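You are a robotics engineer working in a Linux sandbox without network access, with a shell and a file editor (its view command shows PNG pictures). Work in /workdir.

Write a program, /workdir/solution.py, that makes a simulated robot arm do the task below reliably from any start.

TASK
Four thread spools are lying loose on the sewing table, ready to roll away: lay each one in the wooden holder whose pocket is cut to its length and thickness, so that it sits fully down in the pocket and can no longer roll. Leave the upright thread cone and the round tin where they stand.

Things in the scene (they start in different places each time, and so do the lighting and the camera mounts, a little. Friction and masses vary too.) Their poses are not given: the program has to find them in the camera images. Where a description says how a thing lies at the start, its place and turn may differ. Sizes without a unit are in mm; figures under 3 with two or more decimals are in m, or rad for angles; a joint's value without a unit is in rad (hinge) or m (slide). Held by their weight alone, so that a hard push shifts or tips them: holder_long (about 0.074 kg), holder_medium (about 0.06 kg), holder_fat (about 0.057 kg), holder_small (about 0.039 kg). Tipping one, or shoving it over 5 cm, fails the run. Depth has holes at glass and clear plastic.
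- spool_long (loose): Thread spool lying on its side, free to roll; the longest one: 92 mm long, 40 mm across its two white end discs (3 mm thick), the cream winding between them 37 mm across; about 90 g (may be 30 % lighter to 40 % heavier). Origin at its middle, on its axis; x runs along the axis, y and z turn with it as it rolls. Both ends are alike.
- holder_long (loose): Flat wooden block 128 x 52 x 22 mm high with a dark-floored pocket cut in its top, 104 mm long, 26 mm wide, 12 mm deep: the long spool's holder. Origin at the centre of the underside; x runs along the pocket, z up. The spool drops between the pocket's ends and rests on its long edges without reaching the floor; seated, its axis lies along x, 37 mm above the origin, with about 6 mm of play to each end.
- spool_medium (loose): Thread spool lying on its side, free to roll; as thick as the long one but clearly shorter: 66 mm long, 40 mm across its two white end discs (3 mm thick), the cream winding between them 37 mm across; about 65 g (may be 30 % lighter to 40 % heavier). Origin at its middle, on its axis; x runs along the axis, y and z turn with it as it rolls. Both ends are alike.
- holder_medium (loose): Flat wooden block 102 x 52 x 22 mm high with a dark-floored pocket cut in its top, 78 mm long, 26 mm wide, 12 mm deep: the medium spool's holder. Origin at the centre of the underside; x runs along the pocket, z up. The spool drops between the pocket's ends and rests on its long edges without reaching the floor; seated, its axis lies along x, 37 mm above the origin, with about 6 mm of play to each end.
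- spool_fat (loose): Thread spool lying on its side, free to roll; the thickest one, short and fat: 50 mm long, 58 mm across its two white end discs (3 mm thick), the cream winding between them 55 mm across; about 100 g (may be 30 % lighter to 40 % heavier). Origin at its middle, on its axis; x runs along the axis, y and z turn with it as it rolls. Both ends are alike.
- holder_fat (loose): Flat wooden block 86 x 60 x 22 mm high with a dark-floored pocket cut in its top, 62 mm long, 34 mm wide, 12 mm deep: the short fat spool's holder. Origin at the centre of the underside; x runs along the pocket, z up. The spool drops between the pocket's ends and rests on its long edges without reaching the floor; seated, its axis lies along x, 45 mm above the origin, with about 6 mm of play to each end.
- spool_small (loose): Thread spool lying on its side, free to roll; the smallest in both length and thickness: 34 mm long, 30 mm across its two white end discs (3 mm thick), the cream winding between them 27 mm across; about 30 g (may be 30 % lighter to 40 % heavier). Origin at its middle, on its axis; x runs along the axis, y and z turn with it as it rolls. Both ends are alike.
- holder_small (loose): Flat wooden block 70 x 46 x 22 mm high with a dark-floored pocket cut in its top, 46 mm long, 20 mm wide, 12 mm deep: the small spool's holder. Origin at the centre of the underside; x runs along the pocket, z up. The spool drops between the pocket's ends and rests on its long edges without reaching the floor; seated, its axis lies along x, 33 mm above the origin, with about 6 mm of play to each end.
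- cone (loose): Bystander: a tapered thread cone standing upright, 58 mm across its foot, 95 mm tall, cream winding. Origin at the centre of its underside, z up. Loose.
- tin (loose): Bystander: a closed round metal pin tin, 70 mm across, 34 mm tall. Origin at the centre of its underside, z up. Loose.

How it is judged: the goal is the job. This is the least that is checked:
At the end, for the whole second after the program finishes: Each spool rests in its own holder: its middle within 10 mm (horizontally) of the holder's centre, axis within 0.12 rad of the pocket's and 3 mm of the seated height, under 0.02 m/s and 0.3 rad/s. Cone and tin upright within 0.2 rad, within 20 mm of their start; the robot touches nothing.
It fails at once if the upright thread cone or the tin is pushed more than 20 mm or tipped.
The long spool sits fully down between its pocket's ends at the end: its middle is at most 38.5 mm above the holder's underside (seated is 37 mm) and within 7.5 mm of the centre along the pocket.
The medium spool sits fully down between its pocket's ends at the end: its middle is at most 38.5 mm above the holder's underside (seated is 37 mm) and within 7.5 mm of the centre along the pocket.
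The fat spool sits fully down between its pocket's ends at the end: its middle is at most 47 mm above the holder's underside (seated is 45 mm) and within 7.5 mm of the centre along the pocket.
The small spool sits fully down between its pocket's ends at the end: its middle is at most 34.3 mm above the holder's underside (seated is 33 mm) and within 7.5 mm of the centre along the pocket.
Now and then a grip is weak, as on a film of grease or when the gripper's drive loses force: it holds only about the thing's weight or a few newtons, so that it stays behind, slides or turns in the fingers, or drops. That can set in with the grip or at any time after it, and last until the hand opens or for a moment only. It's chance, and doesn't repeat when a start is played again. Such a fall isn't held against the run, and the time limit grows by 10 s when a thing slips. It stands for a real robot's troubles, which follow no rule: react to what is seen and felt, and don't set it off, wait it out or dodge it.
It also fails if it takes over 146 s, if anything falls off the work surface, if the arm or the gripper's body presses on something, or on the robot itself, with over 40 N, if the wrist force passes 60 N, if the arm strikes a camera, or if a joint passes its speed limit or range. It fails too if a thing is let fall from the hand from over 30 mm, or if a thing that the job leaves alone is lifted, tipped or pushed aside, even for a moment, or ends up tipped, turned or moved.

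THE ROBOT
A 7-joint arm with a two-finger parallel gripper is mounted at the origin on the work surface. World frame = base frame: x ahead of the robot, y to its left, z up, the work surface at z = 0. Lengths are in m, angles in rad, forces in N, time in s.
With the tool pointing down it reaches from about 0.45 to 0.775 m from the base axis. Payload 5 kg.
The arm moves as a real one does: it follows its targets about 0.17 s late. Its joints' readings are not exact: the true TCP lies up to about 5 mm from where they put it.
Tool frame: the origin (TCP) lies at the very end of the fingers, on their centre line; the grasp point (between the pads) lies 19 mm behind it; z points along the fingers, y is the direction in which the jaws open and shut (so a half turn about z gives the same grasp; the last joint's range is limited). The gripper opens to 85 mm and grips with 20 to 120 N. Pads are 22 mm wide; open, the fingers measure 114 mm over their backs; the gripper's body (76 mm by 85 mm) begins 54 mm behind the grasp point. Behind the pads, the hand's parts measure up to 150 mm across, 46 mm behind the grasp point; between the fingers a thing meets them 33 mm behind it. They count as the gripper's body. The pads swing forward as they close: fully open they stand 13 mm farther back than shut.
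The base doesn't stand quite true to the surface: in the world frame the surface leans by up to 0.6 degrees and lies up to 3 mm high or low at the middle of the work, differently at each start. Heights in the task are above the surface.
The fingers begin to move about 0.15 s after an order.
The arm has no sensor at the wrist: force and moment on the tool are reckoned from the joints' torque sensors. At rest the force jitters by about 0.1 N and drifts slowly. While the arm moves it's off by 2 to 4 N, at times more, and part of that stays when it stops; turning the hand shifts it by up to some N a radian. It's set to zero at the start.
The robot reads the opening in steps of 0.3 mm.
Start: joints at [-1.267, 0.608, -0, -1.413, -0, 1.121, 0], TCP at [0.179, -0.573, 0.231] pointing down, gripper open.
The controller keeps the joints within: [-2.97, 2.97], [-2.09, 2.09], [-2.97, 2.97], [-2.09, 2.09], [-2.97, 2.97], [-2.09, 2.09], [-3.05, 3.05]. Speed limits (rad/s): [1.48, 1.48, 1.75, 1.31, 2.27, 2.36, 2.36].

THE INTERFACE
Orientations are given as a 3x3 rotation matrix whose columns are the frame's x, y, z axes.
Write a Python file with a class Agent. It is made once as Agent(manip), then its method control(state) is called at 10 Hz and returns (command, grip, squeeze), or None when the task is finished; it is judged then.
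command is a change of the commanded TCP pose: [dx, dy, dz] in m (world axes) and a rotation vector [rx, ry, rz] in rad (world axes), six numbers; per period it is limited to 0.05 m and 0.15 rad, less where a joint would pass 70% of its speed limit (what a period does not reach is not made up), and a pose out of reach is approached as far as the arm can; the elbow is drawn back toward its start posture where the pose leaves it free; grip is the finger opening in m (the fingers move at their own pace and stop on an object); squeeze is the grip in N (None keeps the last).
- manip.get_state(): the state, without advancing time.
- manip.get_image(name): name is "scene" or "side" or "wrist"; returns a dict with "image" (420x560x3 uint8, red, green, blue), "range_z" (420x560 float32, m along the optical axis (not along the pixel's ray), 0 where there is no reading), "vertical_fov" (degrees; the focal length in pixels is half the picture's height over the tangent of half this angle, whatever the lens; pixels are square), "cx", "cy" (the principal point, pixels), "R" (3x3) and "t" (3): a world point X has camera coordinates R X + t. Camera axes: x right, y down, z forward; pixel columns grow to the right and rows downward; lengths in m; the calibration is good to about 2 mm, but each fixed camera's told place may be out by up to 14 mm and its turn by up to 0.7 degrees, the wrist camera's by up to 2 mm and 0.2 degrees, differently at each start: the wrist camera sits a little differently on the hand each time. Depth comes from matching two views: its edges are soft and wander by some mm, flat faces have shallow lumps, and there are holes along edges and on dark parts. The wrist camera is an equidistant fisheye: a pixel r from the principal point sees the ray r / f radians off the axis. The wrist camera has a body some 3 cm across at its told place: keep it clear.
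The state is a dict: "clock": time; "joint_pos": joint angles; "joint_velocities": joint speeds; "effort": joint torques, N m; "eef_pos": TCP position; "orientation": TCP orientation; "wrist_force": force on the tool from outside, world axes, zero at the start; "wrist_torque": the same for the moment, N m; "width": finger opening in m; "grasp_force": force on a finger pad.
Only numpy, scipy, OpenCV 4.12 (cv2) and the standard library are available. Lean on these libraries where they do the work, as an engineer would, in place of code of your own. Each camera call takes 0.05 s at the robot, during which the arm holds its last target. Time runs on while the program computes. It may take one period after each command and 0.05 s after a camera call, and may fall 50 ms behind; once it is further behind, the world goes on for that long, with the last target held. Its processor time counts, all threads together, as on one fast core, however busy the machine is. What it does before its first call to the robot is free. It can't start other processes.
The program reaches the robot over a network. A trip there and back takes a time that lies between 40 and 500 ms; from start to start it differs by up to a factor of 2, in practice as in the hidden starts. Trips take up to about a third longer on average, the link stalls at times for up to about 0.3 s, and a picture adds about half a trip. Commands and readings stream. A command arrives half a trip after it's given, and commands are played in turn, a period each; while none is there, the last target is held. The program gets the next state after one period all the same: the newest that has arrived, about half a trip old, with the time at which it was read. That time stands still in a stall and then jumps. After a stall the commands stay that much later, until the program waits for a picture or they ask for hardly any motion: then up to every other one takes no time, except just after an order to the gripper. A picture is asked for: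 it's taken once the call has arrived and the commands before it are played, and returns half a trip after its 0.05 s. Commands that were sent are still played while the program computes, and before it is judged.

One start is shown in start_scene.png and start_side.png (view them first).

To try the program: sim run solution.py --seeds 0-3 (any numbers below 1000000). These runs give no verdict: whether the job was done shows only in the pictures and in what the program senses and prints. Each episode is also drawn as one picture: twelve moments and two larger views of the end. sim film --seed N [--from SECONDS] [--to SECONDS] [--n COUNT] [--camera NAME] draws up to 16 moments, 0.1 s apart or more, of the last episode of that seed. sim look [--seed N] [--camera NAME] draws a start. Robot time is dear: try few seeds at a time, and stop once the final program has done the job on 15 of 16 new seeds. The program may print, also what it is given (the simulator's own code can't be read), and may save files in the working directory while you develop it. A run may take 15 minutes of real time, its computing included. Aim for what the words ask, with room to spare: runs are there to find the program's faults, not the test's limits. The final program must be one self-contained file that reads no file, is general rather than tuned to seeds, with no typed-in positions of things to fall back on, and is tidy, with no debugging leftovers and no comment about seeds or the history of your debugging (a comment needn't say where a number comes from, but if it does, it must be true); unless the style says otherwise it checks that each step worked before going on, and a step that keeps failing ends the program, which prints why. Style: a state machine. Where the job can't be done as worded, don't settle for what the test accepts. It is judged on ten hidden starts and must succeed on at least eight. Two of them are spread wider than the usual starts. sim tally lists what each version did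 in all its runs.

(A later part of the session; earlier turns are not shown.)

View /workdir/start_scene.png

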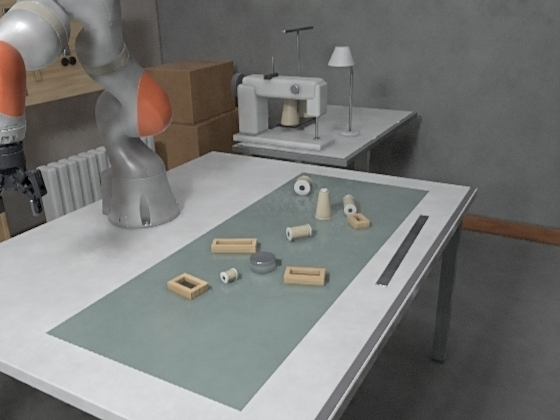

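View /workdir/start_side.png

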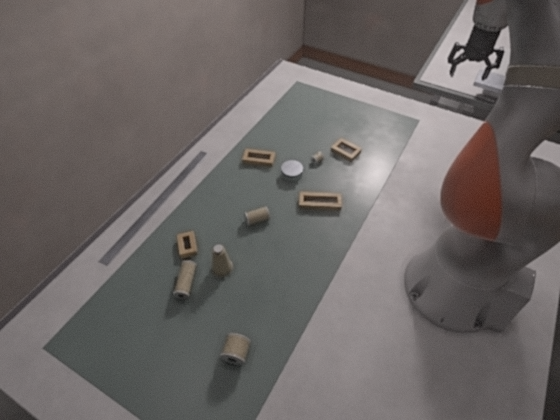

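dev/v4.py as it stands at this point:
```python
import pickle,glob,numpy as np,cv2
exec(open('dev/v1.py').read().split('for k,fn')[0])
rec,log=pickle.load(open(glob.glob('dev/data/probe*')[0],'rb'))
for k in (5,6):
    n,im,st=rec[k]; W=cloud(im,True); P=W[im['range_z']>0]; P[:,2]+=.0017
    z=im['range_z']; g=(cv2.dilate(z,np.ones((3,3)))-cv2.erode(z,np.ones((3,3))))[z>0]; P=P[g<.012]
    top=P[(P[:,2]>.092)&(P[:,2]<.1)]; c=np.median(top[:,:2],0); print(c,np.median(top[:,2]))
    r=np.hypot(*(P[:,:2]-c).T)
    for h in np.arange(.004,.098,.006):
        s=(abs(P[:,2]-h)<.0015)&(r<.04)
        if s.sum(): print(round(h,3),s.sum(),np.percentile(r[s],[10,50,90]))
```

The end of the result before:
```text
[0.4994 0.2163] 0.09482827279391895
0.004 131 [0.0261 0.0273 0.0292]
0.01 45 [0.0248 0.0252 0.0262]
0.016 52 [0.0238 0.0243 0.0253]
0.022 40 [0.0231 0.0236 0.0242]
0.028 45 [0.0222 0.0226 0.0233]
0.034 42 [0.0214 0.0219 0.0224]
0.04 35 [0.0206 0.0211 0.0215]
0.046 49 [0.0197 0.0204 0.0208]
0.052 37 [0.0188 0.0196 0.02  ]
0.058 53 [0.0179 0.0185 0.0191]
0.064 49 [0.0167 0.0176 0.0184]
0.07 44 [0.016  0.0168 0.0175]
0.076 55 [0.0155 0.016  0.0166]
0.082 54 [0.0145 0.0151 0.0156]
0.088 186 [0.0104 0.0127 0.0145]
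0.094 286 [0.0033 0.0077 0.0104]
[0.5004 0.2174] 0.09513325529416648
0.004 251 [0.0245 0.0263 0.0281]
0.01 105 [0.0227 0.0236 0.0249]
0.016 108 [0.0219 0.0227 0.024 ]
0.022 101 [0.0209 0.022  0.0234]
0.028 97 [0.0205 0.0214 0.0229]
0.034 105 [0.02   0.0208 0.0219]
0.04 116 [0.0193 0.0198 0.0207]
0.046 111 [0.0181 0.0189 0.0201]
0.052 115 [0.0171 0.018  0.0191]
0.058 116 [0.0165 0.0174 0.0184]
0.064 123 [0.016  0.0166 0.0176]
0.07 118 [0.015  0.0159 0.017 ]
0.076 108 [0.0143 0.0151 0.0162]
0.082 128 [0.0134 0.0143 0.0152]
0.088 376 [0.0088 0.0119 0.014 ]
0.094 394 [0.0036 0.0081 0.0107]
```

```bash
cd /workdir; cat > solution.py <<'E'
"""Lay four thread spools in their holders.

The known shapes of all things are fitted to the wrist camera's depth pictures.  A state machine
(class Agent) takes one spool after the other through

    CHOOSE -> INSPECT -> GRASP -> CARRY -> PLACE -> VERIFY

with SEARCH for things that are lost and SET_ASIDE for a spool that sits badly in the hand.

Heights are reckoned from the surface as the camera last saw it.  A hand pose is the array
[x, y, height, yaw, pitch, roll]; with all angles zero the fingers point down.  Units: m, rad, N, s.
"""
from dataclasses import dataclass, replace
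from functools import lru_cache
from itertools import product

import cv2
import numpy as np
from scipy import ndimage
from scipy.optimize import least_squares
from scipy.spatial.transform import Rotation

PERIOD = 0.1
MAX_OPENING = 0.085
SQUEEZE = 30.0
FREE_SPEED, CARRY_SPEED, APPROACH_SPEED, SET_DOWN_SPEED = 0.45, 0.28, 0.12, 0.03
TURN_SPEED = 1.3
JOINT_SPEEDS = 0.6 * np.array([1.48, 1.48, 1.31, 2.27, 2.36, 2.36])  # joints 1, 2, 4, 5, 6, 7
SURVEY_RADIUS, SURVEY_HEIGHT = 0.60, 0.30
SURVEY_BEARINGS = (-0.5, 0.0, 0.5)
WIDER_BEARINGS = (0.9, 0.25, -0.25, -0.9)
CLOSE_LOOK_RANGE = 0.16     # a thing this near the spot under the camera is measured finely
TRAVEL_MARGIN = 0.015       # kept between the moving hand and everything else
WANTED_CLEARANCE = 0.006    # around the hand while it grasps or releases
TIP_CLEARANCE = 0.0035      # between the fingertips and what lies under them
RELEASE_HEIGHT = 0.001
MAX_PITCH = 0.75
CONTACT_FORCE = 10.0
MAX_TRIES = 6
MAX_SEARCHES = 3

X, Y, Z = np.eye(3)
DOWN = np.diag([1.0, -1.0, -1.0])


# ---------------------------------------------------------------------------------------- geometry

def turn(vector):
    return cv2.Rodrigues(np.asarray(vector, float))[0]


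def wrap(angle, period=2 * np.pi):
    return (angle + period / 2) % period - period / 2


def heading(vector):
    return np.arctan2(vector[1], vector[0])


def centres(low, high, step):
    """Middles of equal cells, at most `step` wide, between low and high."""
    edges = np.linspace(low, high, int(np.ceil((high - low) / step)) + 1)
    return (edges[1:] + edges[:-1]) / 2


def corner_distance(*excess):
    """Signed distance to a solid, from how far a point lies beyond each of its square faces."""
    excess = np.array(excess)
    return np.sqrt((np.maximum(excess, 0) ** 2).sum(0)) + np.minimum(excess.max(0), 0)


def box_surface(low, high, step):
    """Points on a box, each followed by its normal."""
    faces = []
    for axis, (bound, sign) in product(range(3), ((low, -1), (high, 1))):
        ticks = [[bound[k]] if k == axis else centres(low[k], high[k], step) for k in range(3)]
        points = np.stack(np.meshgrid(*ticks), -1).reshape(-1, 3)
        faces.append(np.c_[points, np.tile(sign * np.eye(3)[axis], (len(points), 1))])
    return np.vstack(faces)


def lathe_surface(outline, step):
    """Points and normals of an outline [(position along z, radius), ...] turned about z."""
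    rings = []
    for a, b in zip(np.array(outline[:-1]), np.array(outline[1:])):
        length = np.linalg.norm(b - a)
        dz, dr = (b - a) / length
        for share in centres(0, length, step) / length:
            z, r = a + share * (b - a)
            phi = centres(0, 2 * np.pi, step / r)
            c, s, one = np.cos(phi), np.sin(phi), np.ones_like(phi)
            rings.append(np.c_[r * c, r * s, z * one, dz * c, dz * s, -dr * one])
    return np.vstack(rings)


class Spool:
    """Origin at the middle, x along the axis."""
    DISC = 0.003
    free_turns = np.array([Y, Z])

    def __init__(self, length, diameter):
        self.length, self.radius = length, diameter / 2
        self.winding = self.radius - 0.0015
        end, inner, r, w = length / 2, length / 2 - self.DISC, self.radius, self.winding
        outline = [(-end, 0), (-end, r), (-inner, r), (-inner, w), (inner, w), (inner, r), (end, r), (end, 0)]
        self.surface = lathe_surface(outline, 0.004)[:, [2, 0, 1, 5, 3, 4]]

    def distance(self, q):
        along, across = np.abs(q[:, 0]) - self.length / 2, np.hypot(q[:, 1], q[:, 2])
        disc = corner_distance(np.abs(along + self.DISC / 2) - self.DISC / 2, across - self.radius)
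        return np.minimum(disc, corner_distance(along, across - self.winding))

    def guesses(self, points):
        top = np.percentile(points[:, 2], 97)
        if top < 2 * self.winding - 0.004:
            return
        upper = points[points[:, 2] > top - 0.006]
        spot, yaw = footprint(upper)
        if abs(top - self.length) < 0.005 and np.median(upper[:, 2]) > top - 0.002:
            yield np.r_[spot, self.length / 2], turn(np.pi / 2 * Y)
        if top < 2 * self.radius + 0.04:
            for quarter in (0, np.pi / 2):
                yield np.r_[spot, top - self.winding], turn((yaw + quarter) * Z)


class Holder:
    """Origin at the centre of the underside, x along the pocket."""
    HEIGHT, FLOOR = 0.022, 0.010
    free_turns = np.array([Z])

    def __init__(self, length, width, pocket_length, pocket_width):
        self.half = np.array([length, width]) / 2
        self.pocket = np.array([pocket_length, pocket_width]) / 2
        self.surface = box_surface(np.r_[-self.half, 0], np.r_[self.half, self.HEIGHT], 0.004)
        over_pocket = (np.abs(self.surface[:, :2]) < self.pocket).all(1) & (self.surface[:, 5] > 0)
        self.surface[over_pocket, 2] = self.FLOOR

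    def distance(self, q):
        x, y, z = np.abs(q[:, 0]), np.abs(q[:, 1]), q[:, 2]
        block = corner_distance(x - self.half[0], y - self.half[1], z - self.HEIGHT)
        return np.maximum(block, -corner_distance(x - self.pocket[0], y - self.pocket[1], self.FLOOR - z))

    def guesses(self, points):
        rim = points[np.abs(points[:, 2] - self.HEIGHT) < 0.003]
        if len(rim) > 0.25 * len(points):
            spot, yaw = footprint(rim)
            yield np.r_[spot, 0], turn(yaw * Z)

    def seat_height(self, spool):
        return self.HEIGHT + np.sqrt(spool.radius ** 2 - self.pocket[1] ** 2)


class Bystander:
    """An upright round thing, origin at the centre of the underside."""
    free_turns = np.zeros((0, 3))

    def __init__(self, foot_diameter, top_diameter, height):
        self.foot, self.top, self.height = foot_diameter / 2, top_diameter / 2, height
        self.surface = lathe_surface([(0, self.foot), (height, self.top), (height, 0)], 0.004)

    def distance(self, q):
        radius = np.interp(q[:, 2], (0, self.height), (self.foot, self.top))
        return corner_distance(np.hypot(q[:, 0], q[:, 1]) - radius, q[:, 2] - self.height)

    def guesses(self, points):
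        lid = points[np.abs(points[:, 2] - self.height) < 0.004]
        if len(lid) > 0.05 * len(points):
            yield np.r_[footprint(lid)[0], 0], np.eye(3)


SHAPES = {
    "spool_long": Spool(0.092, 0.040), "holder_long": Holder(0.128, 0.052, 0.104, 0.026),
    "spool_medium": Spool(0.066, 0.040), "holder_medium": Holder(0.102, 0.052, 0.078, 0.026),
    "spool_fat": Spool(0.050, 0.058), "holder_fat": Holder(0.086, 0.060, 0.062, 0.034),
    "spool_small": Spool(0.034, 0.030), "holder_small": Holder(0.070, 0.046, 0.046, 0.020),
    "cone": Bystander(0.055, 0.026, 0.095), "tin": Bystander(0.070, 0.070, 0.034),
}
HOLDER_OF = {name: name.replace("spool", "holder") for name in SHAPES if name.startswith("spool")}


@dataclass
class Thing:
    """A shape at a pose; `looseness` grows with the distance from which it was measured."""
    name: str
    origin: np.ndarray
    frame: np.ndarray
    looseness: float = 0.0

    @property
    def shape(self):
        return SHAPES[self.name]

    @property
    def axis(self):
        return self.frame[:, 0]

    def distance(self, points):
        return self.shape.distance((points - self.origin) @ self.frame)

    def points(self):
        return self.shape.surface[:, :3] @ self.frame.T + self.origin

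    def moved(self, origin, frame):
        """The same thing, seen from where its present coordinates have the given pose."""
        return replace(self, origin=origin + frame @ self.origin, frame=frame @ self.frame)

    def fitted(self, points, count=1200):
        """The thing shifted and turned so that the points lie on its surface."""
        points = points[::len(points) // count + 1]
        turns = self.shape.free_turns

        def posed(v):
            return replace(self, origin=self.origin + 0.001 * v[:3], frame=self.frame @ turn(0.03 * v[3:] @ turns))

        def misfit(v):
            return np.r_[1000 * posed(v).distance(points), 0.02 * v]

        v = np.zeros(3 + len(turns))
        for tolerance in (4.0, 1.0):
            v = least_squares(misfit, v, loss="cauchy", f_scale=tolerance, x_scale=5.0, ftol=1e-3, max_nfev=12).x
        return posed(v)


def footprint(points):
    """Centre and long direction of the smallest rectangle around the points, seen from above."""
    spot, (width, height), degrees = cv2.minAreaRect(1000 * points[:, :2].astype(np.float32))
    return np.array(spot) / 1000, np.radians(degrees) + (np.pi / 2 if height > width else 0)


def is_seated(spool, holder):
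    offset = (spool.origin - holder.origin) @ holder.frame
    axis = spool.axis @ holder.frame
    return bool(abs(offset[0]) < 0.0075 and abs(offset[1]) < 0.003 and abs(axis[1]) < 0.1
                and abs(axis[2]) * spool.shape.length < 0.0025
                and offset[2] < holder.shape.seat_height(spool.shape) + 0.0015)


# -------------------------------------------------------------------------------------- perception

@lru_cache
def fisheye_rays(rows, columns, focal, cx, cy):
    u, v = np.meshgrid((np.arange(columns) - cx) / focal, (np.arange(rows) - cy) / focal)
    off_axis = np.hypot(u, v) + 1e-9
    stretch = np.tan(off_axis) / off_axis
    return np.dstack([u * stretch, v * stretch, np.ones_like(u)]).astype(np.float32)


class View:
    """One wrist picture as a point cloud, with the plane of the surface fitted to it."""

    def __init__(self, picture, mount):
        self.depth, self.R, self.t = picture["range_z"], np.array(picture["R"]), np.array(picture["t"])
        self.focal = self.depth.shape[0] / 2 / np.tan(np.radians(picture["vertical_fov"]) / 2)
        self.principal = np.array([picture["cx"], picture["cy"]])
        self.camera = -self.R.T @ self.t
        self.hand_frame = self.R.T @ mount[:3, :3]
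        self.hand_origin = self.camera + self.R.T @ mount[:3, 3]

        cloud = fisheye_rays(*self.depth.shape, self.focal, *self.principal) * self.depth[..., None]
        valid, kernel = self.depth > 0, np.ones((3, 3), np.uint8)
        nearest = cv2.erode(np.where(valid, self.depth, np.float32(np.inf)), kernel)
        smeared = (self.depth - nearest > 0.006) & (cv2.dilate(self.depth, kernel) - self.depth > 0.006)
        world = cloud[valid & ~smeared] @ self.R + self.camera
        self.ground = self.fit_ground(world[::23])
        world = world[world[:, 2] > self.ground_at(world) + 0.005]
        local = (world - self.hand_origin) @ self.hand_frame
        at_hand = (np.abs(local[:, 0]) < 0.08) & (np.abs(local[:, 1]) < 0.1) & (local[:, 2] < 0.02)
        self.near_hand = local[at_hand]
        raised = self.levelled(world[~at_hand])
        reach = np.hypot(raised[:, 0], raised[:, 1])
        self.raised = raised[(raised[:, 2] < 0.11) & (reach > 0.25) & (reach < 0.95)]

    def fit_ground(self, points):
        points = points[np.linalg.norm(points[:, :2] - self.camera[:2], axis=1) < 0.3]
        design = np.c_[points[:, :2], np.ones(len(points))]
        plane = np.zeros(3)
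        for tolerance in (0.02, 0.008, 0.004, 0.002, 0.002):
            flat = np.abs(design @ plane - points[:, 2]) < tolerance
            plane = np.linalg.lstsq(design[flat], points[flat, 2], rcond=None)[0]
        return plane

    def ground_at(self, points):
        return points[..., :2] @ self.ground[:2] + self.ground[2]

    def levelled(self, points):
        return points - self.ground_at(points)[..., None] * Z

    def range_to(self, thing):
        return np.linalg.norm(thing.origin[:2] - self.camera[:2])

    def evidence(self, points, normals):
        """Of a surface facing the camera: the share seen, and the share of that seen through."""
        sight = self.camera - points
        facing = (sight * normals).sum(1) > 0.35 * np.linalg.norm(sight, axis=1)
        q = points[facing] @ self.R.T + self.t
        sideways = np.hypot(q[:, 0], q[:, 1]) + 1e-9
        scale = self.focal * np.arctan2(sideways, q[:, 2]) / sideways
        u, v = np.rint(q[:, :2] * scale[:, None] + self.principal).astype(int).T
        inside = (u >= 0) & (v >= 0) & (u < self.depth.shape[1]) & (v < self.depth.shape[0])
        beyond = self.depth[v[inside], u[inside]] - q[inside, 2]
        seen = np.sum(beyond > -0.005)
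        return seen / max(len(q), 1), np.sum(beyond > 0.005) / max(seen, 1)

    def evidence_for(self, thing):
        points = thing.points()
        return self.evidence(points + self.ground_at(points)[:, None] * Z, thing.shape.surface[:, 3:] @ thing.frame.T)

    def confirms(self, thing, least_seen):
        seen, seen_through = self.evidence_for(thing)
        lowest = thing.points()[:, 2].min()
        return seen > least_seen and seen_through < 0.12 and -0.005 < lowest < 0.04

    def held_spool(self, expected, width):
        """The spool between the fingers, in hand coordinates, or None."""
        x, y, z = self.near_hand.T
        fingers = (np.abs(x) < 0.016) & (np.abs(y) > width / 2 - 0.004)
        links = (np.abs(x) < 0.024) & (z < -0.047)
        points = self.near_hand[~fingers & ~links & (np.abs(y) < expected.shape.radius + 0.004) & (z > -0.065)]
        if len(points) < 300:
            return None
        for swing in (0, 0.5, -0.5, 1.0, -1.0, 1.5):
            spool = replace(expected, frame=turn(swing * Y) @ expected.frame).fitted(points)
            world = spool.moved(self.hand_origin, self.hand_frame)
            seen, seen_through = self.evidence(world.points(), spool.shape.surface[:, 3:] @ world.frame.T)
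            if seen > 0.3 and seen_through < 0.12 and np.mean(np.abs(spool.distance(points)) < 0.002) > 0.7:
                return spool
        return None


def clusters(points, cell=0.004):
    """Groups of points that hang together, seen from above."""
    if not len(points):
        return []
    index = ((points[:, :2] - points[:, :2].min(0)) / cell).astype(int)
    count = np.zeros(index.max(0) + 1, int)
    np.add.at(count, tuple(index.T), 1)
    labels, number = ndimage.label(count > 1, np.ones((3, 3)))
    areas, label_of = np.bincount(labels.ravel()), labels[tuple(index.T)]
    return [points[label_of == k] for k in range(1, number + 1) if areas[k] * cell ** 2 > 0.0005]


class Scene:
    """Where the things on the table are."""

    def __init__(self):
        self.things = {}
        self.unexplained = np.zeros((0, 3))

    def missing(self, held=None):
        return [name for name in SHAPES if name not in self.things and name != held]

    def update(self, view, held=None):
        """Take in a view; returns the names of the things it measured."""
        points, measured = view.raised, set()
        for name in sorted(self.things, key=lambda n: n not in HOLDER_OF):
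            thing = self.things[name]
            own = points[thing.distance(points) < 0.010]
            seen, seen_through = view.evidence_for(thing)
            looseness = view.range_to(thing)
            if len(own) > 60 and seen > 0.2:
                fit = thing.fitted(own, 1200 if looseness < CLOSE_LOOK_RANGE else 250)
                if view.confirms(fit, 0.2):
                    points = points[fit.distance(points) > 0.004]
                    if looseness < max(CLOSE_LOOK_RANGE, thing.looseness):
                        self.things[name] = replace(fit, looseness=looseness)
                        measured.add(name)
                    continue
            if seen > 0.5 and seen_through > 0.3:
                del self.things[name]
            else:
                points = points[thing.distance(points) > 0.008]

        groups, left = clusters(points), [np.zeros((0, 3))]
        while groups:
            group = groups.pop()
            thing = self.identify(view, group, self.missing(held))
            if thing is None:
                left.append(group)
            else:
                self.things[thing.name] = replace(thing, looseness=view.range_to(thing))
                measured.add(thing.name)
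                groups += clusters(group[thing.distance(group) > 0.004])
        self.unexplained = np.vstack(left)
        return measured

    @staticmethod
    def identify(view, points, names):
        """The one thing among `names` that clearly explains the points best, or None."""
        matches = []
        for name in names:
            fits = [Thing(name, *guess).fitted(points, 200) for guess in SHAPES[name].guesses(points)]
            scored = [(np.mean(np.abs(fit.distance(points)) < 0.002), fit) for fit in fits if view.confirms(fit, 0.5)]
            if scored:
                matches.append(max(scored, key=lambda match: match[0]))
        matches.sort(key=lambda match: -match[0])
        if not matches or matches[0][0] < 0.4 or (len(matches) > 1 and matches[1][0] > 0.9 * matches[0][0]):
            return None
        share, thing = matches[0]
        rest = points[thing.distance(points) > 0.004]
        if len(names) > 2 and share < 0.75 and clusters(rest):
            return None
        return thing.fitted(points)

    def clearance(self, points, ignore=()):
        """Least distance of the points from the things on the table."""
        middle = points[:, :2].mean(0)
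        return min((thing.distance(points).min() for name, thing in self.things.items()
                    if name not in ignore and np.linalg.norm(thing.origin[:2] - middle) < 0.25), default=1.0)


class HeightMap:
    """How high the scene stands within the travel margin of each spot."""
    CELL, HALF_SIZE = 0.005, 1.1

    def __init__(self, points):
        size = int(2 * self.HALF_SIZE / self.CELL)
        heights = np.zeros((size, size), np.float32)
        np.maximum.at(heights, self.cells(points), points[:, 2])
        across = 2 * round(TRAVEL_MARGIN / self.CELL) + 1
        self.heights = cv2.dilate(heights, np.ones((across, across), np.uint8))

    def cells(self, points):
        return tuple(((points[:, :2] + self.HALF_SIZE) / self.CELL).astype(int).T)

    def least_height(self, pose, body):
        """The lowest hand height at this pose that keeps `body` (hand coordinates) clear."""
        offsets = body @ attitude(pose).T
        return np.max(self.heights[self.cells(offsets + pose[:3])] - offsets[:, 2]) + TRAVEL_MARGIN


# ------------------------------------------------------------------------------------ hand and arm

def attitude(pose):
    return turn(pose[3] * Z) @ turn(pose[4] * Y) @ turn(pose[5] * X) @ DOWN


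def backed_off(pose, distance):
    """The pose drawn back along the fingers."""
    return pose - np.r_[distance * attitude(pose)[:, 2], 0, 0, 0]


def pad_setback(opening):
    """How far the fingertips stand behind the TCP: the pads swing on links."""
    link, inset = 0.057, 0.0053
    return np.sqrt(link ** 2 - inset ** 2) - np.sqrt(link ** 2 - (opening / 2 - inset) ** 2)


@lru_cache
def hand_points(opening):
    """Points on the fingers, links, body and camera, in hand coordinates."""
    pad, tip = opening / 2, -pad_setback(opening)
    links = max(pad + 0.033, 0.066)
    one_side = np.vstack([
        box_surface((-0.011, pad, tip - 0.006), (0.011, pad + 0.009, tip), 0.004),
        box_surface((-0.011, pad, tip - 0.042), (0.011, pad + 0.0145, tip - 0.006), 0.006),
        box_surface((-0.018, pad, -0.07), (0.018, pad + 0.031, tip - 0.042), 0.012),
        box_surface((-0.018, 0.03, -0.11), (0.018, links, -0.07), 0.014),
        box_surface((-0.038, 0, -0.11), (0.038, 0.043, -0.073), 0.015),
        box_surface((0.03, 0, -0.17), (0.108, 0.035, -0.12), 0.02)])[:, :3]
    corners = np.array(list(product((-0.011, 0.011), (pad, pad + 0.009), (tip,))))
    one_side = np.vstack([one_side, corners])
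    return np.vstack([one_side, one_side * (1, -1, 1)])


def hand_at(pose, opening):
    return hand_points(opening) @ attitude(pose).T + pose[:3]


def joint_angles(pose):
    """Joints 1, 2, 4, 5, 6, 7 with the elbow upright, and the distance from shoulder to wrist."""
    shoulder, upper_arm, forearm, tool = 0.36, 0.42, 0.40, 0.30
    frame = attitude(pose)
    wrist = pose[:3] - tool * frame[:, 2] - shoulder * Z
    span, q1 = np.linalg.norm(wrist), heading(wrist)
    q4 = -np.arccos(np.clip((span ** 2 - upper_arm ** 2 - forearm ** 2) / (2 * upper_arm * forearm), -1, 1))
    q2 = np.arccos(wrist[2] / span) + np.arctan2(forearm * np.sin(q4), upper_arm + forearm * np.cos(q4))
    m = (turn(q1 * Z) @ turn((q2 - q4) * Y)).T @ frame
    twist = q1 - pose[3]
    q7 = twist + wrap(np.arctan2(-m[2, 1], m[2, 0]) - twist)
    return np.array([q1, q2, q4, heading(m[:, 2]), np.arccos(m[2, 2]), q7]), span


def reachable(pose):
    q, span = joint_angles(pose)
    return 0.418 < span < 0.805 and abs(q[3]) < 2.0 and 0.25 < q[4] < 2.0 and abs(q[5]) < 2.85


def within_reach(pose):
    """An upright pose moved toward or away from the base until the arm reaches it with ease."""
    radius = np.hypot(*pose[:2])
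    return np.r_[pose[:2] * np.clip(radius, 0.43, 0.77) / radius, pose[2:]]


def equal_yaws(yaw, spot):
    """The hand yaws, half turns apart, that the last joint allows at this spot."""
    twist = wrap(yaw - heading(spot), np.pi)
    return [heading(spot) + t for t in (twist, twist - np.copysign(np.pi, twist)) if abs(t) < 2.6]


def line(start, end, count=12):
    return np.linspace(start, end, count)


def arc(start, end, bulge, count=30):
    """A path around the base, bent outward by `bulge` at its middle."""
    share = np.linspace(0, 1, count)
    ends = [np.r_[np.hypot(*p[:2]), heading(p), p[2:]] for p in (start, end)]
    path = np.linspace(*ends, count)
    radius, bearing = path[:, 0] + bulge * np.sin(np.pi * share), path[:, 1].copy()
    path[:, 0], path[:, 1] = radius * np.cos(bearing), radius * np.sin(bearing)
    return path


def timed(path, speed):
    """The poses, one per period, that run along the path smoothly and within the speed limits."""
    steps = np.diff(path, axis=0)
    joint_steps = np.diff([joint_angles(pose)[0] for pose in path], axis=0)
    durations = np.max([np.linalg.norm(steps[:, :3], axis=1) / speed,
                        np.linalg.norm(steps[:, 3:], axis=1) / TURN_SPEED,
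                        np.max(np.abs(joint_steps) / JOINT_SPEEDS, axis=1)], axis=0)
    clock = np.r_[0, np.cumsum(durations + 1e-6)]
    ticks = np.linspace(0, clock[-1], int(np.ceil(clock[-1] / PERIOD)) + 1)
    ticks = np.convolve(np.r_[0, ticks, ticks[-1], ticks[-1]], np.ones(3) / 3, "valid")
    return np.array([np.interp(ticks, clock, column) for column in path.T]).T


class Arm:
    """Turns hand poses into commands.  Its generators yield one command per period."""

    def __init__(self, state):
        self.state = state
        self.ground = np.zeros(3)
        self.opening = MAX_OPENING
        self.adopt_measured_pose()

    def adopt_measured_pose(self):
        self.position, self.frame = np.array(self.state["eef_pos"]), np.array(self.state["orientation"])
        yaw, pitch, roll = Rotation.from_matrix(self.lean().T @ self.frame @ DOWN).as_euler("ZYX")
        yaw += 2 * np.pi * round((heading(self.position) - self.state["joint_pos"][6] - yaw) / (2 * np.pi))
        self.pose = np.r_[self.position - self.rise(self.position), yaw, pitch, roll]

    def lean(self):
        return turn([self.ground[1], -self.ground[0], 0])

    def rise(self, spot):
        return (self.ground @ np.r_[spot[:2], 1]) * Z

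    def command(self, pose):
        position, frame = pose[:3] + self.rise(pose), self.lean() @ attitude(pose)
        change = np.r_[position - self.position, Rotation.from_matrix(frame @ self.frame.T).as_rotvec()]
        self.pose, self.position, self.frame = pose, position, frame
        return change, self.opening, SQUEEZE

    def hold(self, periods=1):
        for _ in range(periods):
            yield np.zeros(6), self.opening, SQUEEZE

    def follow(self, path, speed, alarm=lambda: False):
        """Run along the path; returns False if the alarm stopped the hand on its way."""
        for pose in timed(np.vstack([self.pose, path]), speed):
            if alarm():
                return False
            yield self.command(pose)
        return True

    def move(self, pose, speed, alarm=lambda: False):
        return (yield from self.follow(line(self.pose, pose), speed, alarm))

    def settle(self, alarm=lambda: False):
        """Wait for the hand to arrive; returns False if the alarm went or it came to rest elsewhere."""
        moving_at = self.state["clock"]
        while not alarm():
            error = np.linalg.norm(self.state["eef_pos"] - self.position)
            twist = Rotation.from_matrix(self.state["orientation"] @ self.frame.T).magnitude()
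            if error < 0.0008 and twist < 0.01:
                return True
            if np.abs(self.state["joint_velocities"]).max() > 0.02:
                moving_at = self.state["clock"]
            elif self.state["clock"] > moving_at + 1.5:
                self.adopt_measured_pose()
                break
            yield from self.hold()
        return False

    def work_fingers(self, opening, done):
        """Order an opening and wait for `done(state)`; returns False if that never comes."""
        self.opening, ordered_at = opening, self.state["clock"]
        yield from self.hold()
        while not done(self.state):
            if self.state["clock"] > ordered_at + 3.5:
                return False
            yield from self.hold()
        return True


# ---------------------------------------------------------------------------------------- planning

def plan_route(scene, start, goal, opening, held=None):
    """A low path from start to goal that clears everything; the goal is raised if it has to be."""
    heights = HeightMap(np.vstack([scene.unexplained] + [thing.points() for thing in scene.things.values()]))
    body = hand_points(opening) if held is None else np.vstack([hand_points(opening), held.points()[::3]])
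    shunned = [thing.origin[:2] for thing in scene.things.values() if isinstance(thing.shape, Bystander)]
    far = np.linalg.norm(goal[:2] - start[:2]) > 0.15
    routes = []
    for bulge in (0, 0.05, -0.05, 0.1, -0.1, 0.15, -0.15) if held and far else (0,):
        path = arc(start, goal, bulge)
        if bulge and not all(reachable(pose) for pose in path[3:-3:3]):
            continue
        least = np.array([heights.least_height(pose, body) for pose in path])
        least[1:-1] = ndimage.maximum_filter1d(least, 3)[1:-1]
        strides = np.linalg.norm(np.diff(path[:, :4] * (1, 1, 0, 0.08), axis=0), axis=1)
        along = np.r_[0, np.cumsum(strides)]
        ramps = least[None, :] - 0.6 * np.abs(along[:, None] - along[None, :])
        path[:, 2] = np.maximum(path[:, 2], ramps.max(1))
        nearness = sum(max(0, 0.08 - np.linalg.norm(path[:, :2] - spot, axis=1).min()) for spot in shunned)
        routes.append((path[:, 2].mean() + 0.1 * along[-1] + nearness, path))
    return min(routes, key=lambda route: route[0])[1]


@dataclass
class HandPlan:
    """A pose at which to grasp or release, and the finger opening that fits there."""
    pose: np.ndarray
    opening: float
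    clearance: float


def roomiest(options, measure):
    """The best of (cost, pose, opening) options, where a lack of clearance adds to the cost."""
    best, best_cost = None, np.inf
    for cost, pose, opening in sorted(options, key=lambda option: option[0]):
        if cost >= best_cost:
            break
        clearance = measure(pose, opening)
        cost += 1000 * max(0, WANTED_CLEARANCE - clearance)
        if clearance > 0 and cost < best_cost and reachable(pose):
            best, best_cost = HandPlan(pose, opening, clearance), cost
    return best


def hand_clearance(scene, pose, opening, ignore=(), beneath=()):
    """Room around the hand at the pose and on its way there; less is asked of what lies beneath it."""
    points = hand_at(pose, opening)
    below = min([points[:, 2].min()] + [scene.things[name].distance(points).min() for name in beneath])
    points = np.vstack([points, points[::2] - 0.02 * attitude(pose)[:, 2]])
    return min(scene.clearance(points, (*ignore, *beneath)), below * WANTED_CLEARANCE / TIP_CLEARANCE)


def plan_grasp(scene, spool, current_yaw):
    """A grasp across the winding, leaning or shifted only as far as the neighbours demand."""
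    shape, holder = spool.shape, scene.things[HOLDER_OF[spool.name]]
    deepest = min(holder.shape.seat_height(shape) - Holder.HEIGHT - TIP_CLEARANCE, 0.013)
    beneath = [t.name for t in scene.things.values()
               if isinstance(t.shape, Holder) and t.distance(spool.points()).min() < 0.002 < spool.points()[:, 2].min()]
    if abs(spool.axis[2]) > 0.9:
        bearing = heading(spool.origin)
        poses = [(abs(twist), bearing + twist, pitch, 0.0)
                 for twist in np.arange(-2.4, 2.5, 0.3) for pitch in (MAX_PITCH, -MAX_PITCH)]
        shifts = (0,)
    else:
        poses = []
        for yaw in equal_yaws(heading(spool.axis), spool.origin):
            slope = np.arcsin(spool.axis[2]) * np.sign(np.cos(yaw - heading(spool.axis)))
            cost = 0.1 * abs(yaw - current_yaw) + 0.2 * abs(yaw - heading(spool.origin))
            for roll, lean in product((0, 0.12, -0.12, 0.25, -0.25, 0.4, -0.4, 0.55, -0.55), (0, 0.25, -0.25)):
                poses.append((cost + 6 * abs(roll) + 16 * abs(lean), yaw, np.clip(lean - slope, -0.5, 0.5), roll))
        shifts = [s for s in (0, 0.008, -0.008, 0.016, -0.016, 0.028, -0.028) if abs(s) < shape.length / 2 - 0.013]
    options = []
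    for cost, *angles in poses:
        fingers = attitude(np.r_[0, 0, 0, angles])[:, 2]
        for shift, gap, depth in product(shifts, (0.010, 0.006, 0.0035), (deepest, 0.006)):
            tcp = spool.origin + shift * spool.axis + (depth + pad_setback(2 * shape.winding)) * fingers
            options.append((cost + 150 * abs(shift) + 300 * (0.010 - gap) + 300 * (deepest - depth),
                            np.r_[tcp, angles], round(2 * (shape.radius + gap), 4)))
    return roomiest(options, lambda pose, opening: hand_clearance(scene, pose, opening, [spool.name], beneath))


def laying_pose(held, target, yaw, roll=0.0):
    """The hand pose that puts the held spool's middle at `target`, its axis level and along `yaw`."""
    axis = turn(roll * X) @ DOWN @ held.axis
    axis = axis if axis[0] >= 0 else -axis
    pitch = np.clip(np.arctan2(axis[2], axis[0]), -MAX_PITCH, MAX_PITCH)
    pose = np.r_[target, yaw - heading(turn(pitch * Y) @ axis), pitch, roll]
    pose[:3] -= attitude(pose) @ held.origin
    return pose


def plan_release(scene, held, yaw):
    """How to lay the held spool in its holder, or None if the hand or the spool does not fit there."""
    holder = scene.things[HOLDER_OF[held.name]]
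    seat = holder.origin + (holder.shape.seat_height(held.shape) + RELEASE_HEIGHT) * Z
    yaw += wrap(heading(holder.axis) - yaw, np.pi)
    options = [(6 * abs(roll) + 300 * (0.007 - gap) + 800 * extra, laying_pose(held, seat + extra * Z, yaw, roll),
                round(2 * (held.shape.radius + gap), 4))
               for roll, gap, extra in product((0, 0.08, -0.08, 0.16, -0.16, 0.25, -0.25), (0.007, 0.004, 0.002),
                                               (0, 0.002, 0.004))]

    def room(pose, opening):
        spool = held.moved(pose[:3], attitude(pose))
        if abs(spool.axis[2]) > 0.03:
            return 0.0
        return min(scene.clearance(spool.points(), [holder.name]),
                   *(hand_clearance(scene, pose, width, beneath=[holder.name])
                     for width in (opening, 2 * held.shape.winding)))

    return roomiest(options, room)


def plan_set_aside(scene, held, pose):
    """How to lay the held spool on a free spot of the table near the hand, or None."""
    opening = round(2 * held.shape.radius + 0.014, 4)
    options = []
    for dx, dy, twist in product(np.arange(-0.2, 0.21, 0.04), np.arange(-0.28, 0.29, 0.04), np.arange(-2.4, 2.5, 0.6)):
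        spot = pose[:2] + (dx, dy)
        if 0.48 < np.hypot(*spot) < 0.72 and abs(heading(spot)) < max(WIDER_BEARINGS):
            yaw = heading(spot) + twist
            options.append((10 * np.hypot(dx, dy) + 0.5 * abs(yaw - pose[3]), spot, yaw))
    for _, spot, yaw in sorted(options, key=lambda option: option[0]):
        if scene.clearance(np.array([[*spot, 0.01]])) < held.shape.length / 2 + 0.025:
            continue
        goal = laying_pose(held, np.r_[spot, 0], yaw)
        spool, hand = held.moved(goal[:3], attitude(goal)).points(), hand_at(goal, 2 * held.shape.winding)
        goal[2] += max(RELEASE_HEIGHT - spool[:, 2].min(), 0.002 - hand[:, 2].min())
        if reachable(goal) and reachable(backed_off(goal, 0.06)):
            clearance = scene.clearance(hand_at(goal, opening))
            if clearance > TRAVEL_MARGIN:
                return HandPlan(goal, opening, clearance)
    return None


def viewpoint(spot, yaw, height, back):
    """An upright pose `back` behind the spot, which brings the camera nearer to above it."""
    return within_reach(np.r_[spot[:2] - back * np.array([np.cos(yaw), np.sin(yaw)]), height, yaw, 0, 0])


# ----------------------------------------------------------------------------------- state machine

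class GiveUp(Exception):
    """A step keeps failing."""


class Agent:
    """Each state is a generator that yields commands and returns the next state (None at the end)."""

    def __init__(self, manip):
        self.manip = manip
        self.arm = None
        self.mount = None           # the hand's pose in camera coordinates
        self.scene = Scene()
        self.seated = set()
        self.tries = dict.fromkeys(HOLDER_OF, 0)
        self.searches = 0
        self.name = None            # the spool being worked on
        self.held = None            # that spool in hand coordinates, while it is in the hand
        self.plan = None
        self.machine = self.run()

    def control(self, state):
        if self.arm is None:
            self.arm = Arm(state)
        self.arm.state = state
        return next(self.machine, None)

    def run(self):
        state = self.start
        try:
            while state is not None:
                state = yield from state()
        except GiveUp as reason:
            self.say(f"giving up: {reason}")

    def say(self, text):
        print(f"[{self.arm.state['clock']:6.1f} s] {text}")

    # Steps shared by the states

    def look(self):
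        """Take a wrist picture and update the scene and the held spool; returns what was measured."""
        yield from self.arm.hold(3)
        view = View(self.manip.get_image("wrist"), self.mount)
        self.arm.ground = view.ground
        if self.held:
            self.held = view.held_spool(self.held, 2 * self.held.shape.winding)
        measured = self.scene.update(view, self.held and self.name)
        for spool, holder in HOLDER_OF.items():
            things = [self.scene.things.get(name) for name in (spool, holder)]
            if not all(things):
                self.seated.discard(spool)
            elif {spool, holder} <= measured and max(thing.looseness for thing in things) < CLOSE_LOOK_RANGE:
                (self.seated.add if is_seated(*things) else self.seated.discard)(spool)
            elif np.linalg.norm(things[0].origin[:2] - things[1].origin[:2]) > 0.015:
                self.seated.discard(spool)
        yield from self.arm.hold()
        return measured

    def travel(self, goal):
        """Move clear of everything to the goal, or to above it; returns False if the spool was lost."""
        opening = 2 * self.held.shape.winding if self.held else self.arm.opening
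        path = plan_route(self.scene, self.arm.pose, goal, opening, self.held)
        if self.held:
            return (yield from self.arm.follow(path, CARRY_SPEED, self.grip_lost))
        return (yield from self.arm.follow(path, FREE_SPEED))

    def descend(self, pose, speed):
        """Go straight to the pose, feeling for contact; returns whether the hand got there freely."""
        resting = self.arm.state["wrist_force"][2]

        def alarm():
            return self.arm.state["wrist_force"][2] - resting > CONTACT_FORCE or self.grip_lost()

        return (yield from self.arm.move(pose, speed, alarm)) and (yield from self.arm.settle(alarm))

    def grip_lost(self):
        return self.held is not None and self.arm.state["width"] < 2 * self.held.shape.winding - 0.008

    def open_fingers(self, opening):
        if not (yield from self.arm.work_fingers(opening, lambda state: state["width"] > opening - 0.002)):
            raise GiveUp("the fingers do not open")
        self.held = None

    def count_try(self, trouble):
        self.say(f"{self.name}: {trouble}")
        self.tries[self.name] += 1
        if self.tries[self.name] >= MAX_TRIES and self.held is None:
            raise GiveUp(f"{self.name} failed {self.tries[self.name]} times, last: {trouble}")

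    def survey_pose(self, bearing):
        return np.array([SURVEY_RADIUS * np.cos(bearing), SURVEY_RADIUS * np.sin(bearing), SURVEY_HEIGHT, bearing, 0, 0])

    # States

    def start(self):
        """Learn where the camera sits on the hand, then look over the table."""
        picture, hand = self.manip.get_image("wrist"), np.eye(4)
        hand[:3] = np.c_[self.arm.frame, self.arm.position]
        self.mount = np.c_[picture["R"], picture["t"]] @ hand
        for bearing in SURVEY_BEARINGS:
            yield from self.travel(self.survey_pose(bearing))
            yield from self.look()
        return self.choose

    def search(self):
        """Look from above, nearest places first, until nothing is missing."""
        self.searches += 1
        if self.searches > MAX_SEARCHES:
            raise GiveUp(f"cannot find {', '.join(self.scene.missing())}")
        self.say(f"searching for {', '.join(self.scene.missing())}")
        yield from self.arm.move(within_reach(np.r_[self.arm.pose[:2], max(self.arm.pose[2], 0.14), self.arm.pose[3:]]),
                                 FREE_SPEED)
        here = heading(self.arm.pose)
        for bearing in [here] + sorted(SURVEY_BEARINGS + WIDER_BEARINGS, key=lambda b: abs(abs(b - here) - 0.4)):
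            yield from self.travel(self.survey_pose(bearing))
            yield from self.look()
            if not self.scene.missing():
                self.searches = 0
                break
        return self.choose

    def choose(self):
        """Pick the next spool: the nearest, but one that gave trouble waits for the others."""
        yield from ()
        if self.scene.missing():
            return self.search
        waiting = [name for name in HOLDER_OF if name not in self.seated]
        if not waiting:
            return self.finish
        self.name = min(waiting, key=lambda name: 0.25 * self.tries[name]
                        + np.linalg.norm(self.scene.things[name].origin[:2] - self.arm.pose[:2]))
        return self.inspect

    def inspect(self):
        """Measure the spool from close by, once it lies still, and plan the grasp."""
        before = self.scene.things[self.name]
        draft = plan_grasp(self.scene, before, self.arm.pose[3])
        yaw = draft.pose[3] if draft else heading(before.origin)
        self.arm.opening = draft.opening if draft else MAX_OPENING
        yield from self.travel(viewpoint(before.origin, yaw, before.points()[:, 2].max() + 0.055, 0.04))
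        for tolerance in (0.006, 0.0015, 0.0015, 0.0015, 0.0015):
            measured = yield from self.look()
            if self.name not in measured or self.scene.missing():
                self.count_try("not seen where it was")
                return self.choose
            spool = self.scene.things[self.name]
            if np.linalg.norm(spool.origin - before.origin) < tolerance:
                break
            before = spool
        if self.name in self.seated:
            return self.choose
        self.plan = plan_grasp(self.scene, spool, self.arm.pose[3])
        if self.plan is None:
            self.count_try("no room to grasp it, or out of reach")
            return self.choose
        return self.grasp

    def grasp(self):
        """Close the fingers on the spool, lift it, and see that it came along."""
        spool, pose = self.scene.things[self.name], self.plan.pose
        above = backed_off(pose, (spool.points()[:, 2].max() + TRAVEL_MARGIN + 0.005 - pose[2]) / -attitude(pose)[2, 2])
        self.arm.opening = self.plan.opening
        yield from self.travel(above)
        yield from self.arm.move(above, APPROACH_SPEED)
        if not ((yield from self.arm.settle()) and (yield from self.descend(pose, APPROACH_SPEED))):
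            yield from self.arm.move(above, APPROACH_SPEED)
            self.count_try("the hand did not get down to it")
            return self.choose

        widths = []

        def stopped(state):
            widths.append(state["width"])
            return (len(widths) > 2 and widths[-3] - widths[-1] < 0.0005
                    and state["width"] < self.plan.opening - 0.003 and (state["grasp_force"] > 5 or len(widths) > 15))

        yield from self.arm.work_fingers(0.0, stopped)
        if not 2 * spool.shape.winding - 0.004 < self.arm.state["width"] < 2 * spool.shape.radius + 0.003:
            yield from self.open_fingers(self.plan.opening)
            yield from self.arm.move(above, APPROACH_SPEED)
            self.count_try("the fingers did not close on it")
            return self.choose

        frame = attitude(pose)
        self.held = spool.moved(-frame.T @ pose[:3], frame.T)
        del self.scene.things[self.name]
        yield from self.arm.move(pose + np.r_[0.035 * Z, 0, 0, 0], APPROACH_SPEED, self.grip_lost)
        if not self.grip_lost():
            yield from self.look()
        return self.carry if self.held and not self.grip_lost() else self.recover

    def carry(self):
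        """Bring the spool to its holder, measure both in one picture, and plan the release."""
        holder = self.scene.things.get(HOLDER_OF[self.name])
        if holder is None or not any(plan_release(self.scene, self.held, yaw)
                                     for yaw in equal_yaws(heading(holder.axis), holder.origin)):
            return self.set_aside

        def effort(yaw):
            plan = plan_release(self.scene, self.held, yaw)
            if plan is None:
                return np.inf
            twist = yaw - heading(holder.origin) - self.arm.pose[3] + heading(self.arm.pose)
            view_lost = np.linalg.norm(viewpoint(holder.origin, yaw, 0, 0.055)[:2] - holder.origin[:2]) - 0.055
            return abs(twist) + 40 * abs(view_lost) - 500 * min(plan.clearance, WANTED_CLEARANCE)

        yaw = min(equal_yaws(heading(holder.axis), holder.origin), key=effort)
        if not (yield from self.travel(viewpoint(holder.origin, yaw, 0.075, 0.055))):
            return self.recover
        measured = yield from self.look()
        if self.held is None or self.grip_lost():
            return self.recover
        self.plan = plan_release(self.scene, self.held, yaw) if holder.name in measured else None
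        return self.place if self.plan else self.set_aside

    def lay_down(self):
        """Lower the held spool as planned, let go and back away; returns False if it was lost before."""
        pose = self.plan.pose
        above = pose + np.r_[0.012 * Z, 0, 0, 0]
        arrived = ((yield from self.travel(above))
                   and (yield from self.arm.move(above, APPROACH_SPEED, self.grip_lost))
                   and (yield from self.arm.settle(self.grip_lost)))
        if arrived and not (yield from self.descend(pose, SET_DOWN_SPEED)) and not self.grip_lost():
            self.say(f"{self.name}: touched down early")
        if self.grip_lost():
            return False
        if not arrived and self.arm.pose[2] > above[2] + 0.005:
            raise GiveUp("the arm does not reach the place to lay the spool down")
        self.scene.things[self.name] = self.held.moved(self.arm.pose[:3], attitude(self.arm.pose))
        yield from self.open_fingers(self.plan.opening)
        yield from self.arm.move(backed_off(self.arm.pose, 0.045), APPROACH_SPEED)
        return True

    def place(self):
        """Lay the spool in its holder."""
        return self.verify if (yield from self.lay_down()) else self.recover

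    def verify(self):
        """Look whether the spool sits fully down in the pocket."""
        yield from self.travel(viewpoint(self.plan.pose, self.arm.pose[3], self.plan.pose[2] + 0.07, 0.03))
        yield from self.look()
        if self.name in self.seated:
            self.say(f"{self.name}: seated")
        else:
            self.count_try("not seated after release")
        return self.choose

    def set_aside(self):
        """Lay the spool on a free spot, to be grasped afresh."""
        self.plan = plan_set_aside(self.scene, self.held, self.arm.pose)
        if self.plan is None:
            raise GiveUp(f"no free spot to lay {self.name} down")
        if not (yield from self.lay_down()):
            return self.recover
        self.count_try("could not go into its holder as it was held; laid aside")
        return self.inspect if not self.scene.missing() else self.choose

    def recover(self):
        """The spool has left the hand: open it, rise, and look where the spool went."""
        self.held = None
        self.count_try("slipped from the hand")
        yield from self.arm.move(self.arm.pose + np.r_[0.06 * Z, 0, 0, 0], APPROACH_SPEED)
        yield from self.open_fingers(MAX_OPENING)
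        yield from self.look()
        return self.inspect if not self.scene.missing() else self.choose

    def finish(self):
        """Lift the hand clear of everything."""
        yield from self.arm.move(within_reach(np.r_[self.arm.pose[:2], 0.16, self.arm.pose[3:]]), FREE_SPEED)
        yield from self.arm.settle()
        self.say("all four spools are seated")
        return None
E
cat > dev/t1.py <<'E'
import sys,pickle,glob,time,numpy as np
sys.path.insert(0,'/workdir'); from solution import *
np.set_printoptions(precision=4,suppress=True,linewidth=200)
rec,log=pickle.load(open(glob.glob('dev/data/probe*')[0],'rb'))
n,im,st=rec[2]; hand=np.eye(4); hand[:3]=np.c_[st['orientation'],st['eef_pos']]; mount=np.c_[im['R'],im['t']]@hand
a=Arm(st); print(a.pose,joint_angles(a.pose),st['joint_pos'])
a=Arm(rec[-1][2]); print(a.pose,joint_angles(a.pose),rec[-1][2]['joint_pos'])
sc=Scene()
for n,im,st in rec[3:]:
    t=time.process_time(); v=View(im,mount); t1=time.process_time(); m=sc.update(v); print('--',round(t1-t,3),round(time.process_time()-t1,3),sc.missing(),len(sc.unexplained))
    for k in sorted(m):
        th=sc.things[k]; print('  ',k,th.origin*1000,round(heading(th.axis)%np.pi,3),round(th.axis[2],3),round(th.looseness,2),np.array(v.evidence_for(th)))
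for k in HOLDER_OF:
    t=time.process_time(); p=plan_grasp(sc,sc.things[k],0); print(k,p,time.process_time()-t)
    f=attitude(p.pose); held=sc.things[k].moved(-f.T@p.pose[:3],f.T); sp=sc.things.pop(k)
    t=time.process_time(); r=plan_release(sc,held,0); print('   ',r,time.process_time()-t)
    t=time.process_time(); q=plan_route(sc,p.pose+[0,0,.035,0,0,0],r.pose+[0,0,.05,0,0,0],.04,held); print('   ',q[::3,2],len(timed(q,.28)),time.process_time()-t)
    t=time.process_time(); r=plan_set_aside(sc,held,p.pose); print('   ',r,time.process_time()-t); sc.things[k]=sp
E
OMP_NUM_THREADS=1 OPENBLAS_NUM_THREADS=1 python3 dev/t1.py
```

```text
[ 0.1795 -0.5725  0.2313 -1.267   0.      0.    ] (array([-1.267 ,  0.6072, -1.4126,  0.    ,  1.1218, -0.    ]), np.float64(0.6239701591197765)) [-1.267   0.6078  0.     -1.4132  0.      1.1206 -0.    ]
[ 0.5526 -0.2337  0.13    2.6    -0.      0.    ] (array([-0.4   ,  0.7341, -1.4859, -0.    ,  0.9216, -3.    ]), np.float64(0.604062860896318)) [-0.5793  0.7516  0.2718 -1.4861 -0.2299  0.9352 -2.8404]
-- 0.182 0.36 ['spool_fat', 'holder_small', 'cone'] 1451
   holder_fat [582.1794 -36.5682  -0.5542] 0.664 0.0 0.28 [0.9113 0.0095]
   holder_long [ 517.1191 -455.7967   -0.6252] 2.422 0.0 0.16 [0.9207 0.0078]
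   holder_medium [653.364  108.0759  -0.5291] 0.737 0.0 0.43 [0.8531 0.0225]
   spool_long [ 485.9434 -284.1204   18.9204] 0.54 -0.001 0.12 [0.9925 0.0227]
   spool_medium [ 675.5319 -111.5606   19.1376] 3.018 -0.005 0.22 [0.9947 0.0053]
   spool_small [557.1208 282.3337  30.3385] 1.859 0.111 0.6 [0.6099 0.0465]
   tin [ 646.4067 -193.2734   -0.8646] 0.0 0.0 0.13 [0.996  0.0398]
-- 0.045 0.106 [] 276
   cone [500.2936 218.1762  -0.6015] 0.0 0.0 0.28 [0.9814 0.0158]
   holder_fat [579.0113 -39.4476  -0.5586] 0.674 0.0 0.11 [0.9576 0.    ]
   holder_medium [651.5195 106.109   -0.409 ] 0.738 0.0 0.1 [0.9231 0.0224]
   holder_small [455.7374  97.8972  -0.7739] 0.222 0.0 0.24 [0.7257 0.0239]
   spool_fat [564.9133 291.0977  28.1832] 1.729 -0.001 0.31 [0.9527 0.0471]
   spool_medium [ 672.7092 -114.5143   19.1282] 3.011 0.001 0.12 [1.     0.0212]
   spool_small [558.4748 281.7164  39.2425] 1.726 0.039 0.3 [0.7285 0.    ]
-- 0.016 0.077 [] 598
   cone [498.9714 216.1327  -0.3808] 0.0 0.0 0.15 [0.9924 0.0421]
   spool_fat [564.0506 287.1124  27.6661] 1.74 0.003 0.05 [1.     0.0238]
   spool_small [562.0891 285.7976  43.1575] 1.693 0.01 0.06 [0.939 0.   ]
-- 0.017 0.044 [] 1044
   cone [499.185  216.0324  -0.3653] 0.0 0.0 0.15 [0.99   0.0403]
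   spool_fat [564.1819 287.0289  27.8532] 1.734 0.004 0.06 [1.     0.0048]
   spool_small [565.3203 287.1309  43.1412] 1.71 -0.007 0.06 [0.9634 0.    ]
-- 0.019 0.07 [] 491
   holder_medium [650.7095 103.5862  -0.47  ] 0.741 0.0 0.04 [0.9822 0.    ]
   holder_small [455.2125  95.8252  -0.7324] 0.224 0.0 0.22 [0.9201 0.0113]
-- 0.017 0.052 [] 286
   holder_fat [579.6335 -39.179   -0.5739] 0.672 0.0 0.1 [0.9485 0.    ]
   spool_medium [ 673.1552 -114.2355   19.1769] 3.017 -0.001 0.05 [0.9947 0.    ]
   tin [ 643.8439 -197.404    -0.9188] 0.0 0.0 0.14 [0.9967 0.0166]
-- 0.026 0.06 [] 205
   spool_long [ 485.4153 -284.544    19.1048] 0.544 0.003 0.15 [0.8197 0.    ]
   spool_medium [ 674.5723 -112.7285   19.2426] 3.003 0.002 0.15 [0.9947 0.0213]
   tin [ 646.136  -194.6033   -0.8247] 0.0 0.0 0.06 [0.996 0.008]
-- 0.017 0.038 [] 0
   holder_fat [581.2417 -40.3533  -0.4147] 0.67 0.0 0.12 [0.297 0.   ]
   spool_medium [ 674.5257 -115.7297   19.3982] 3.012 0.002 0.1 [0.6455 0.    ]
   tin [ 646.0458 -198.3929   -0.7827] 0.0 0.0 0.07 [0.9802 0.    ]
-- 0.016 0.042 [] 0
   spool_long [ 488.2414 -288.2518   19.1324] 0.543 0.0 0.09 [0.992 0.   ]
spool_long HandPlan(pose=array([ 0.4882, -0.2882,  0.0061,  0.543 , -0.0005,  0.    ]), opening=0.06, clearance=np.float64(0.01972901652574441)) 0.029983541000000002
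    HandPlan(pose=array([ 0.5171, -0.4558,  0.0246, -0.7191, -0.    ,  0.    ]), opening=0.054, clearance=np.float64(0.007714285714285715)) 0.014177625000000083
    [0.0411 0.0446 0.0481 0.0515 0.055  0.0584 0.0619 0.0653 0.0688 0.0723] 12 0.04387974700000008
    HandPlan(pose=array([ 0.4882, -0.2882,  0.0079,  0.6667, -0.    ,  0.    ]), opening=0.054, clearance=np.float64(0.06886405713527545)) 0.007014522999999828
spool_medium HandPlan(pose=array([ 0.6745, -0.1157,  0.0064, -0.1301,  0.0024,  0.    ]), opening=0.06, clearance=np.float64(0.007189883951366584)) 0.011711349999999898
    HandPlan(pose=array([0.6507, 0.1036, 0.0247, 0.7406, 0.    , 0.    ]), opening=0.054, clearance=np.float64(0.007714285714285715)) 0.011481128000000007
    [0.0414 0.0448 0.0483 0.0517 0.0552 0.0586 0.0621 0.0655 0.069  0.0724] 11 0.03768125000000011
    HandPlan(pose=array([ 0.7145, -0.0757,  0.0079, -0.1056,  0.    ,  0.    ]), opening=0.054, clearance=np.float64(0.05515189856784416)) 0.007504860000000058
spool_fat HandPlan(pose=array([ 0.5642,  0.2871,  0.0106,  1.7345, -0.0043,  0.    ]), opening=0.078, clearance=np.float64(0.022704099223278724)) 0.018751653999999895
    HandPlan(pose=array([ 0.5812, -0.0404,  0.0288,  0.67  ,  0.    ,  0.    ]), opening=0.072, clearance=np.float64(0.01970516614104251)) 0.014588607999999947
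    [0.0847 0.0848 0.0825 0.0609 0.0593 0.0628 0.0662 0.0697 0.0731 0.0765] 15 0.041535902999999985
    HandPlan(pose=array([0.5642, 0.3671, 0.0127, 1.7769, 0.    , 0.    ]), opening=0.072, clearance=np.float64(0.040988619413832986)) 0.00880587399999988
spool_small None 0.1643929959999999
Traceback (most recent call last):
  File "/workdir/dev/t1.py", line 15, in <module>
    f=attitude(p.pose); held=sc.things[k].moved(-f.T@p.pose[:3],f.T); sp=sc.things.pop(k)
               ^^^^^^
AttributeError: 'NoneType' object has no attribute 'pose'
```

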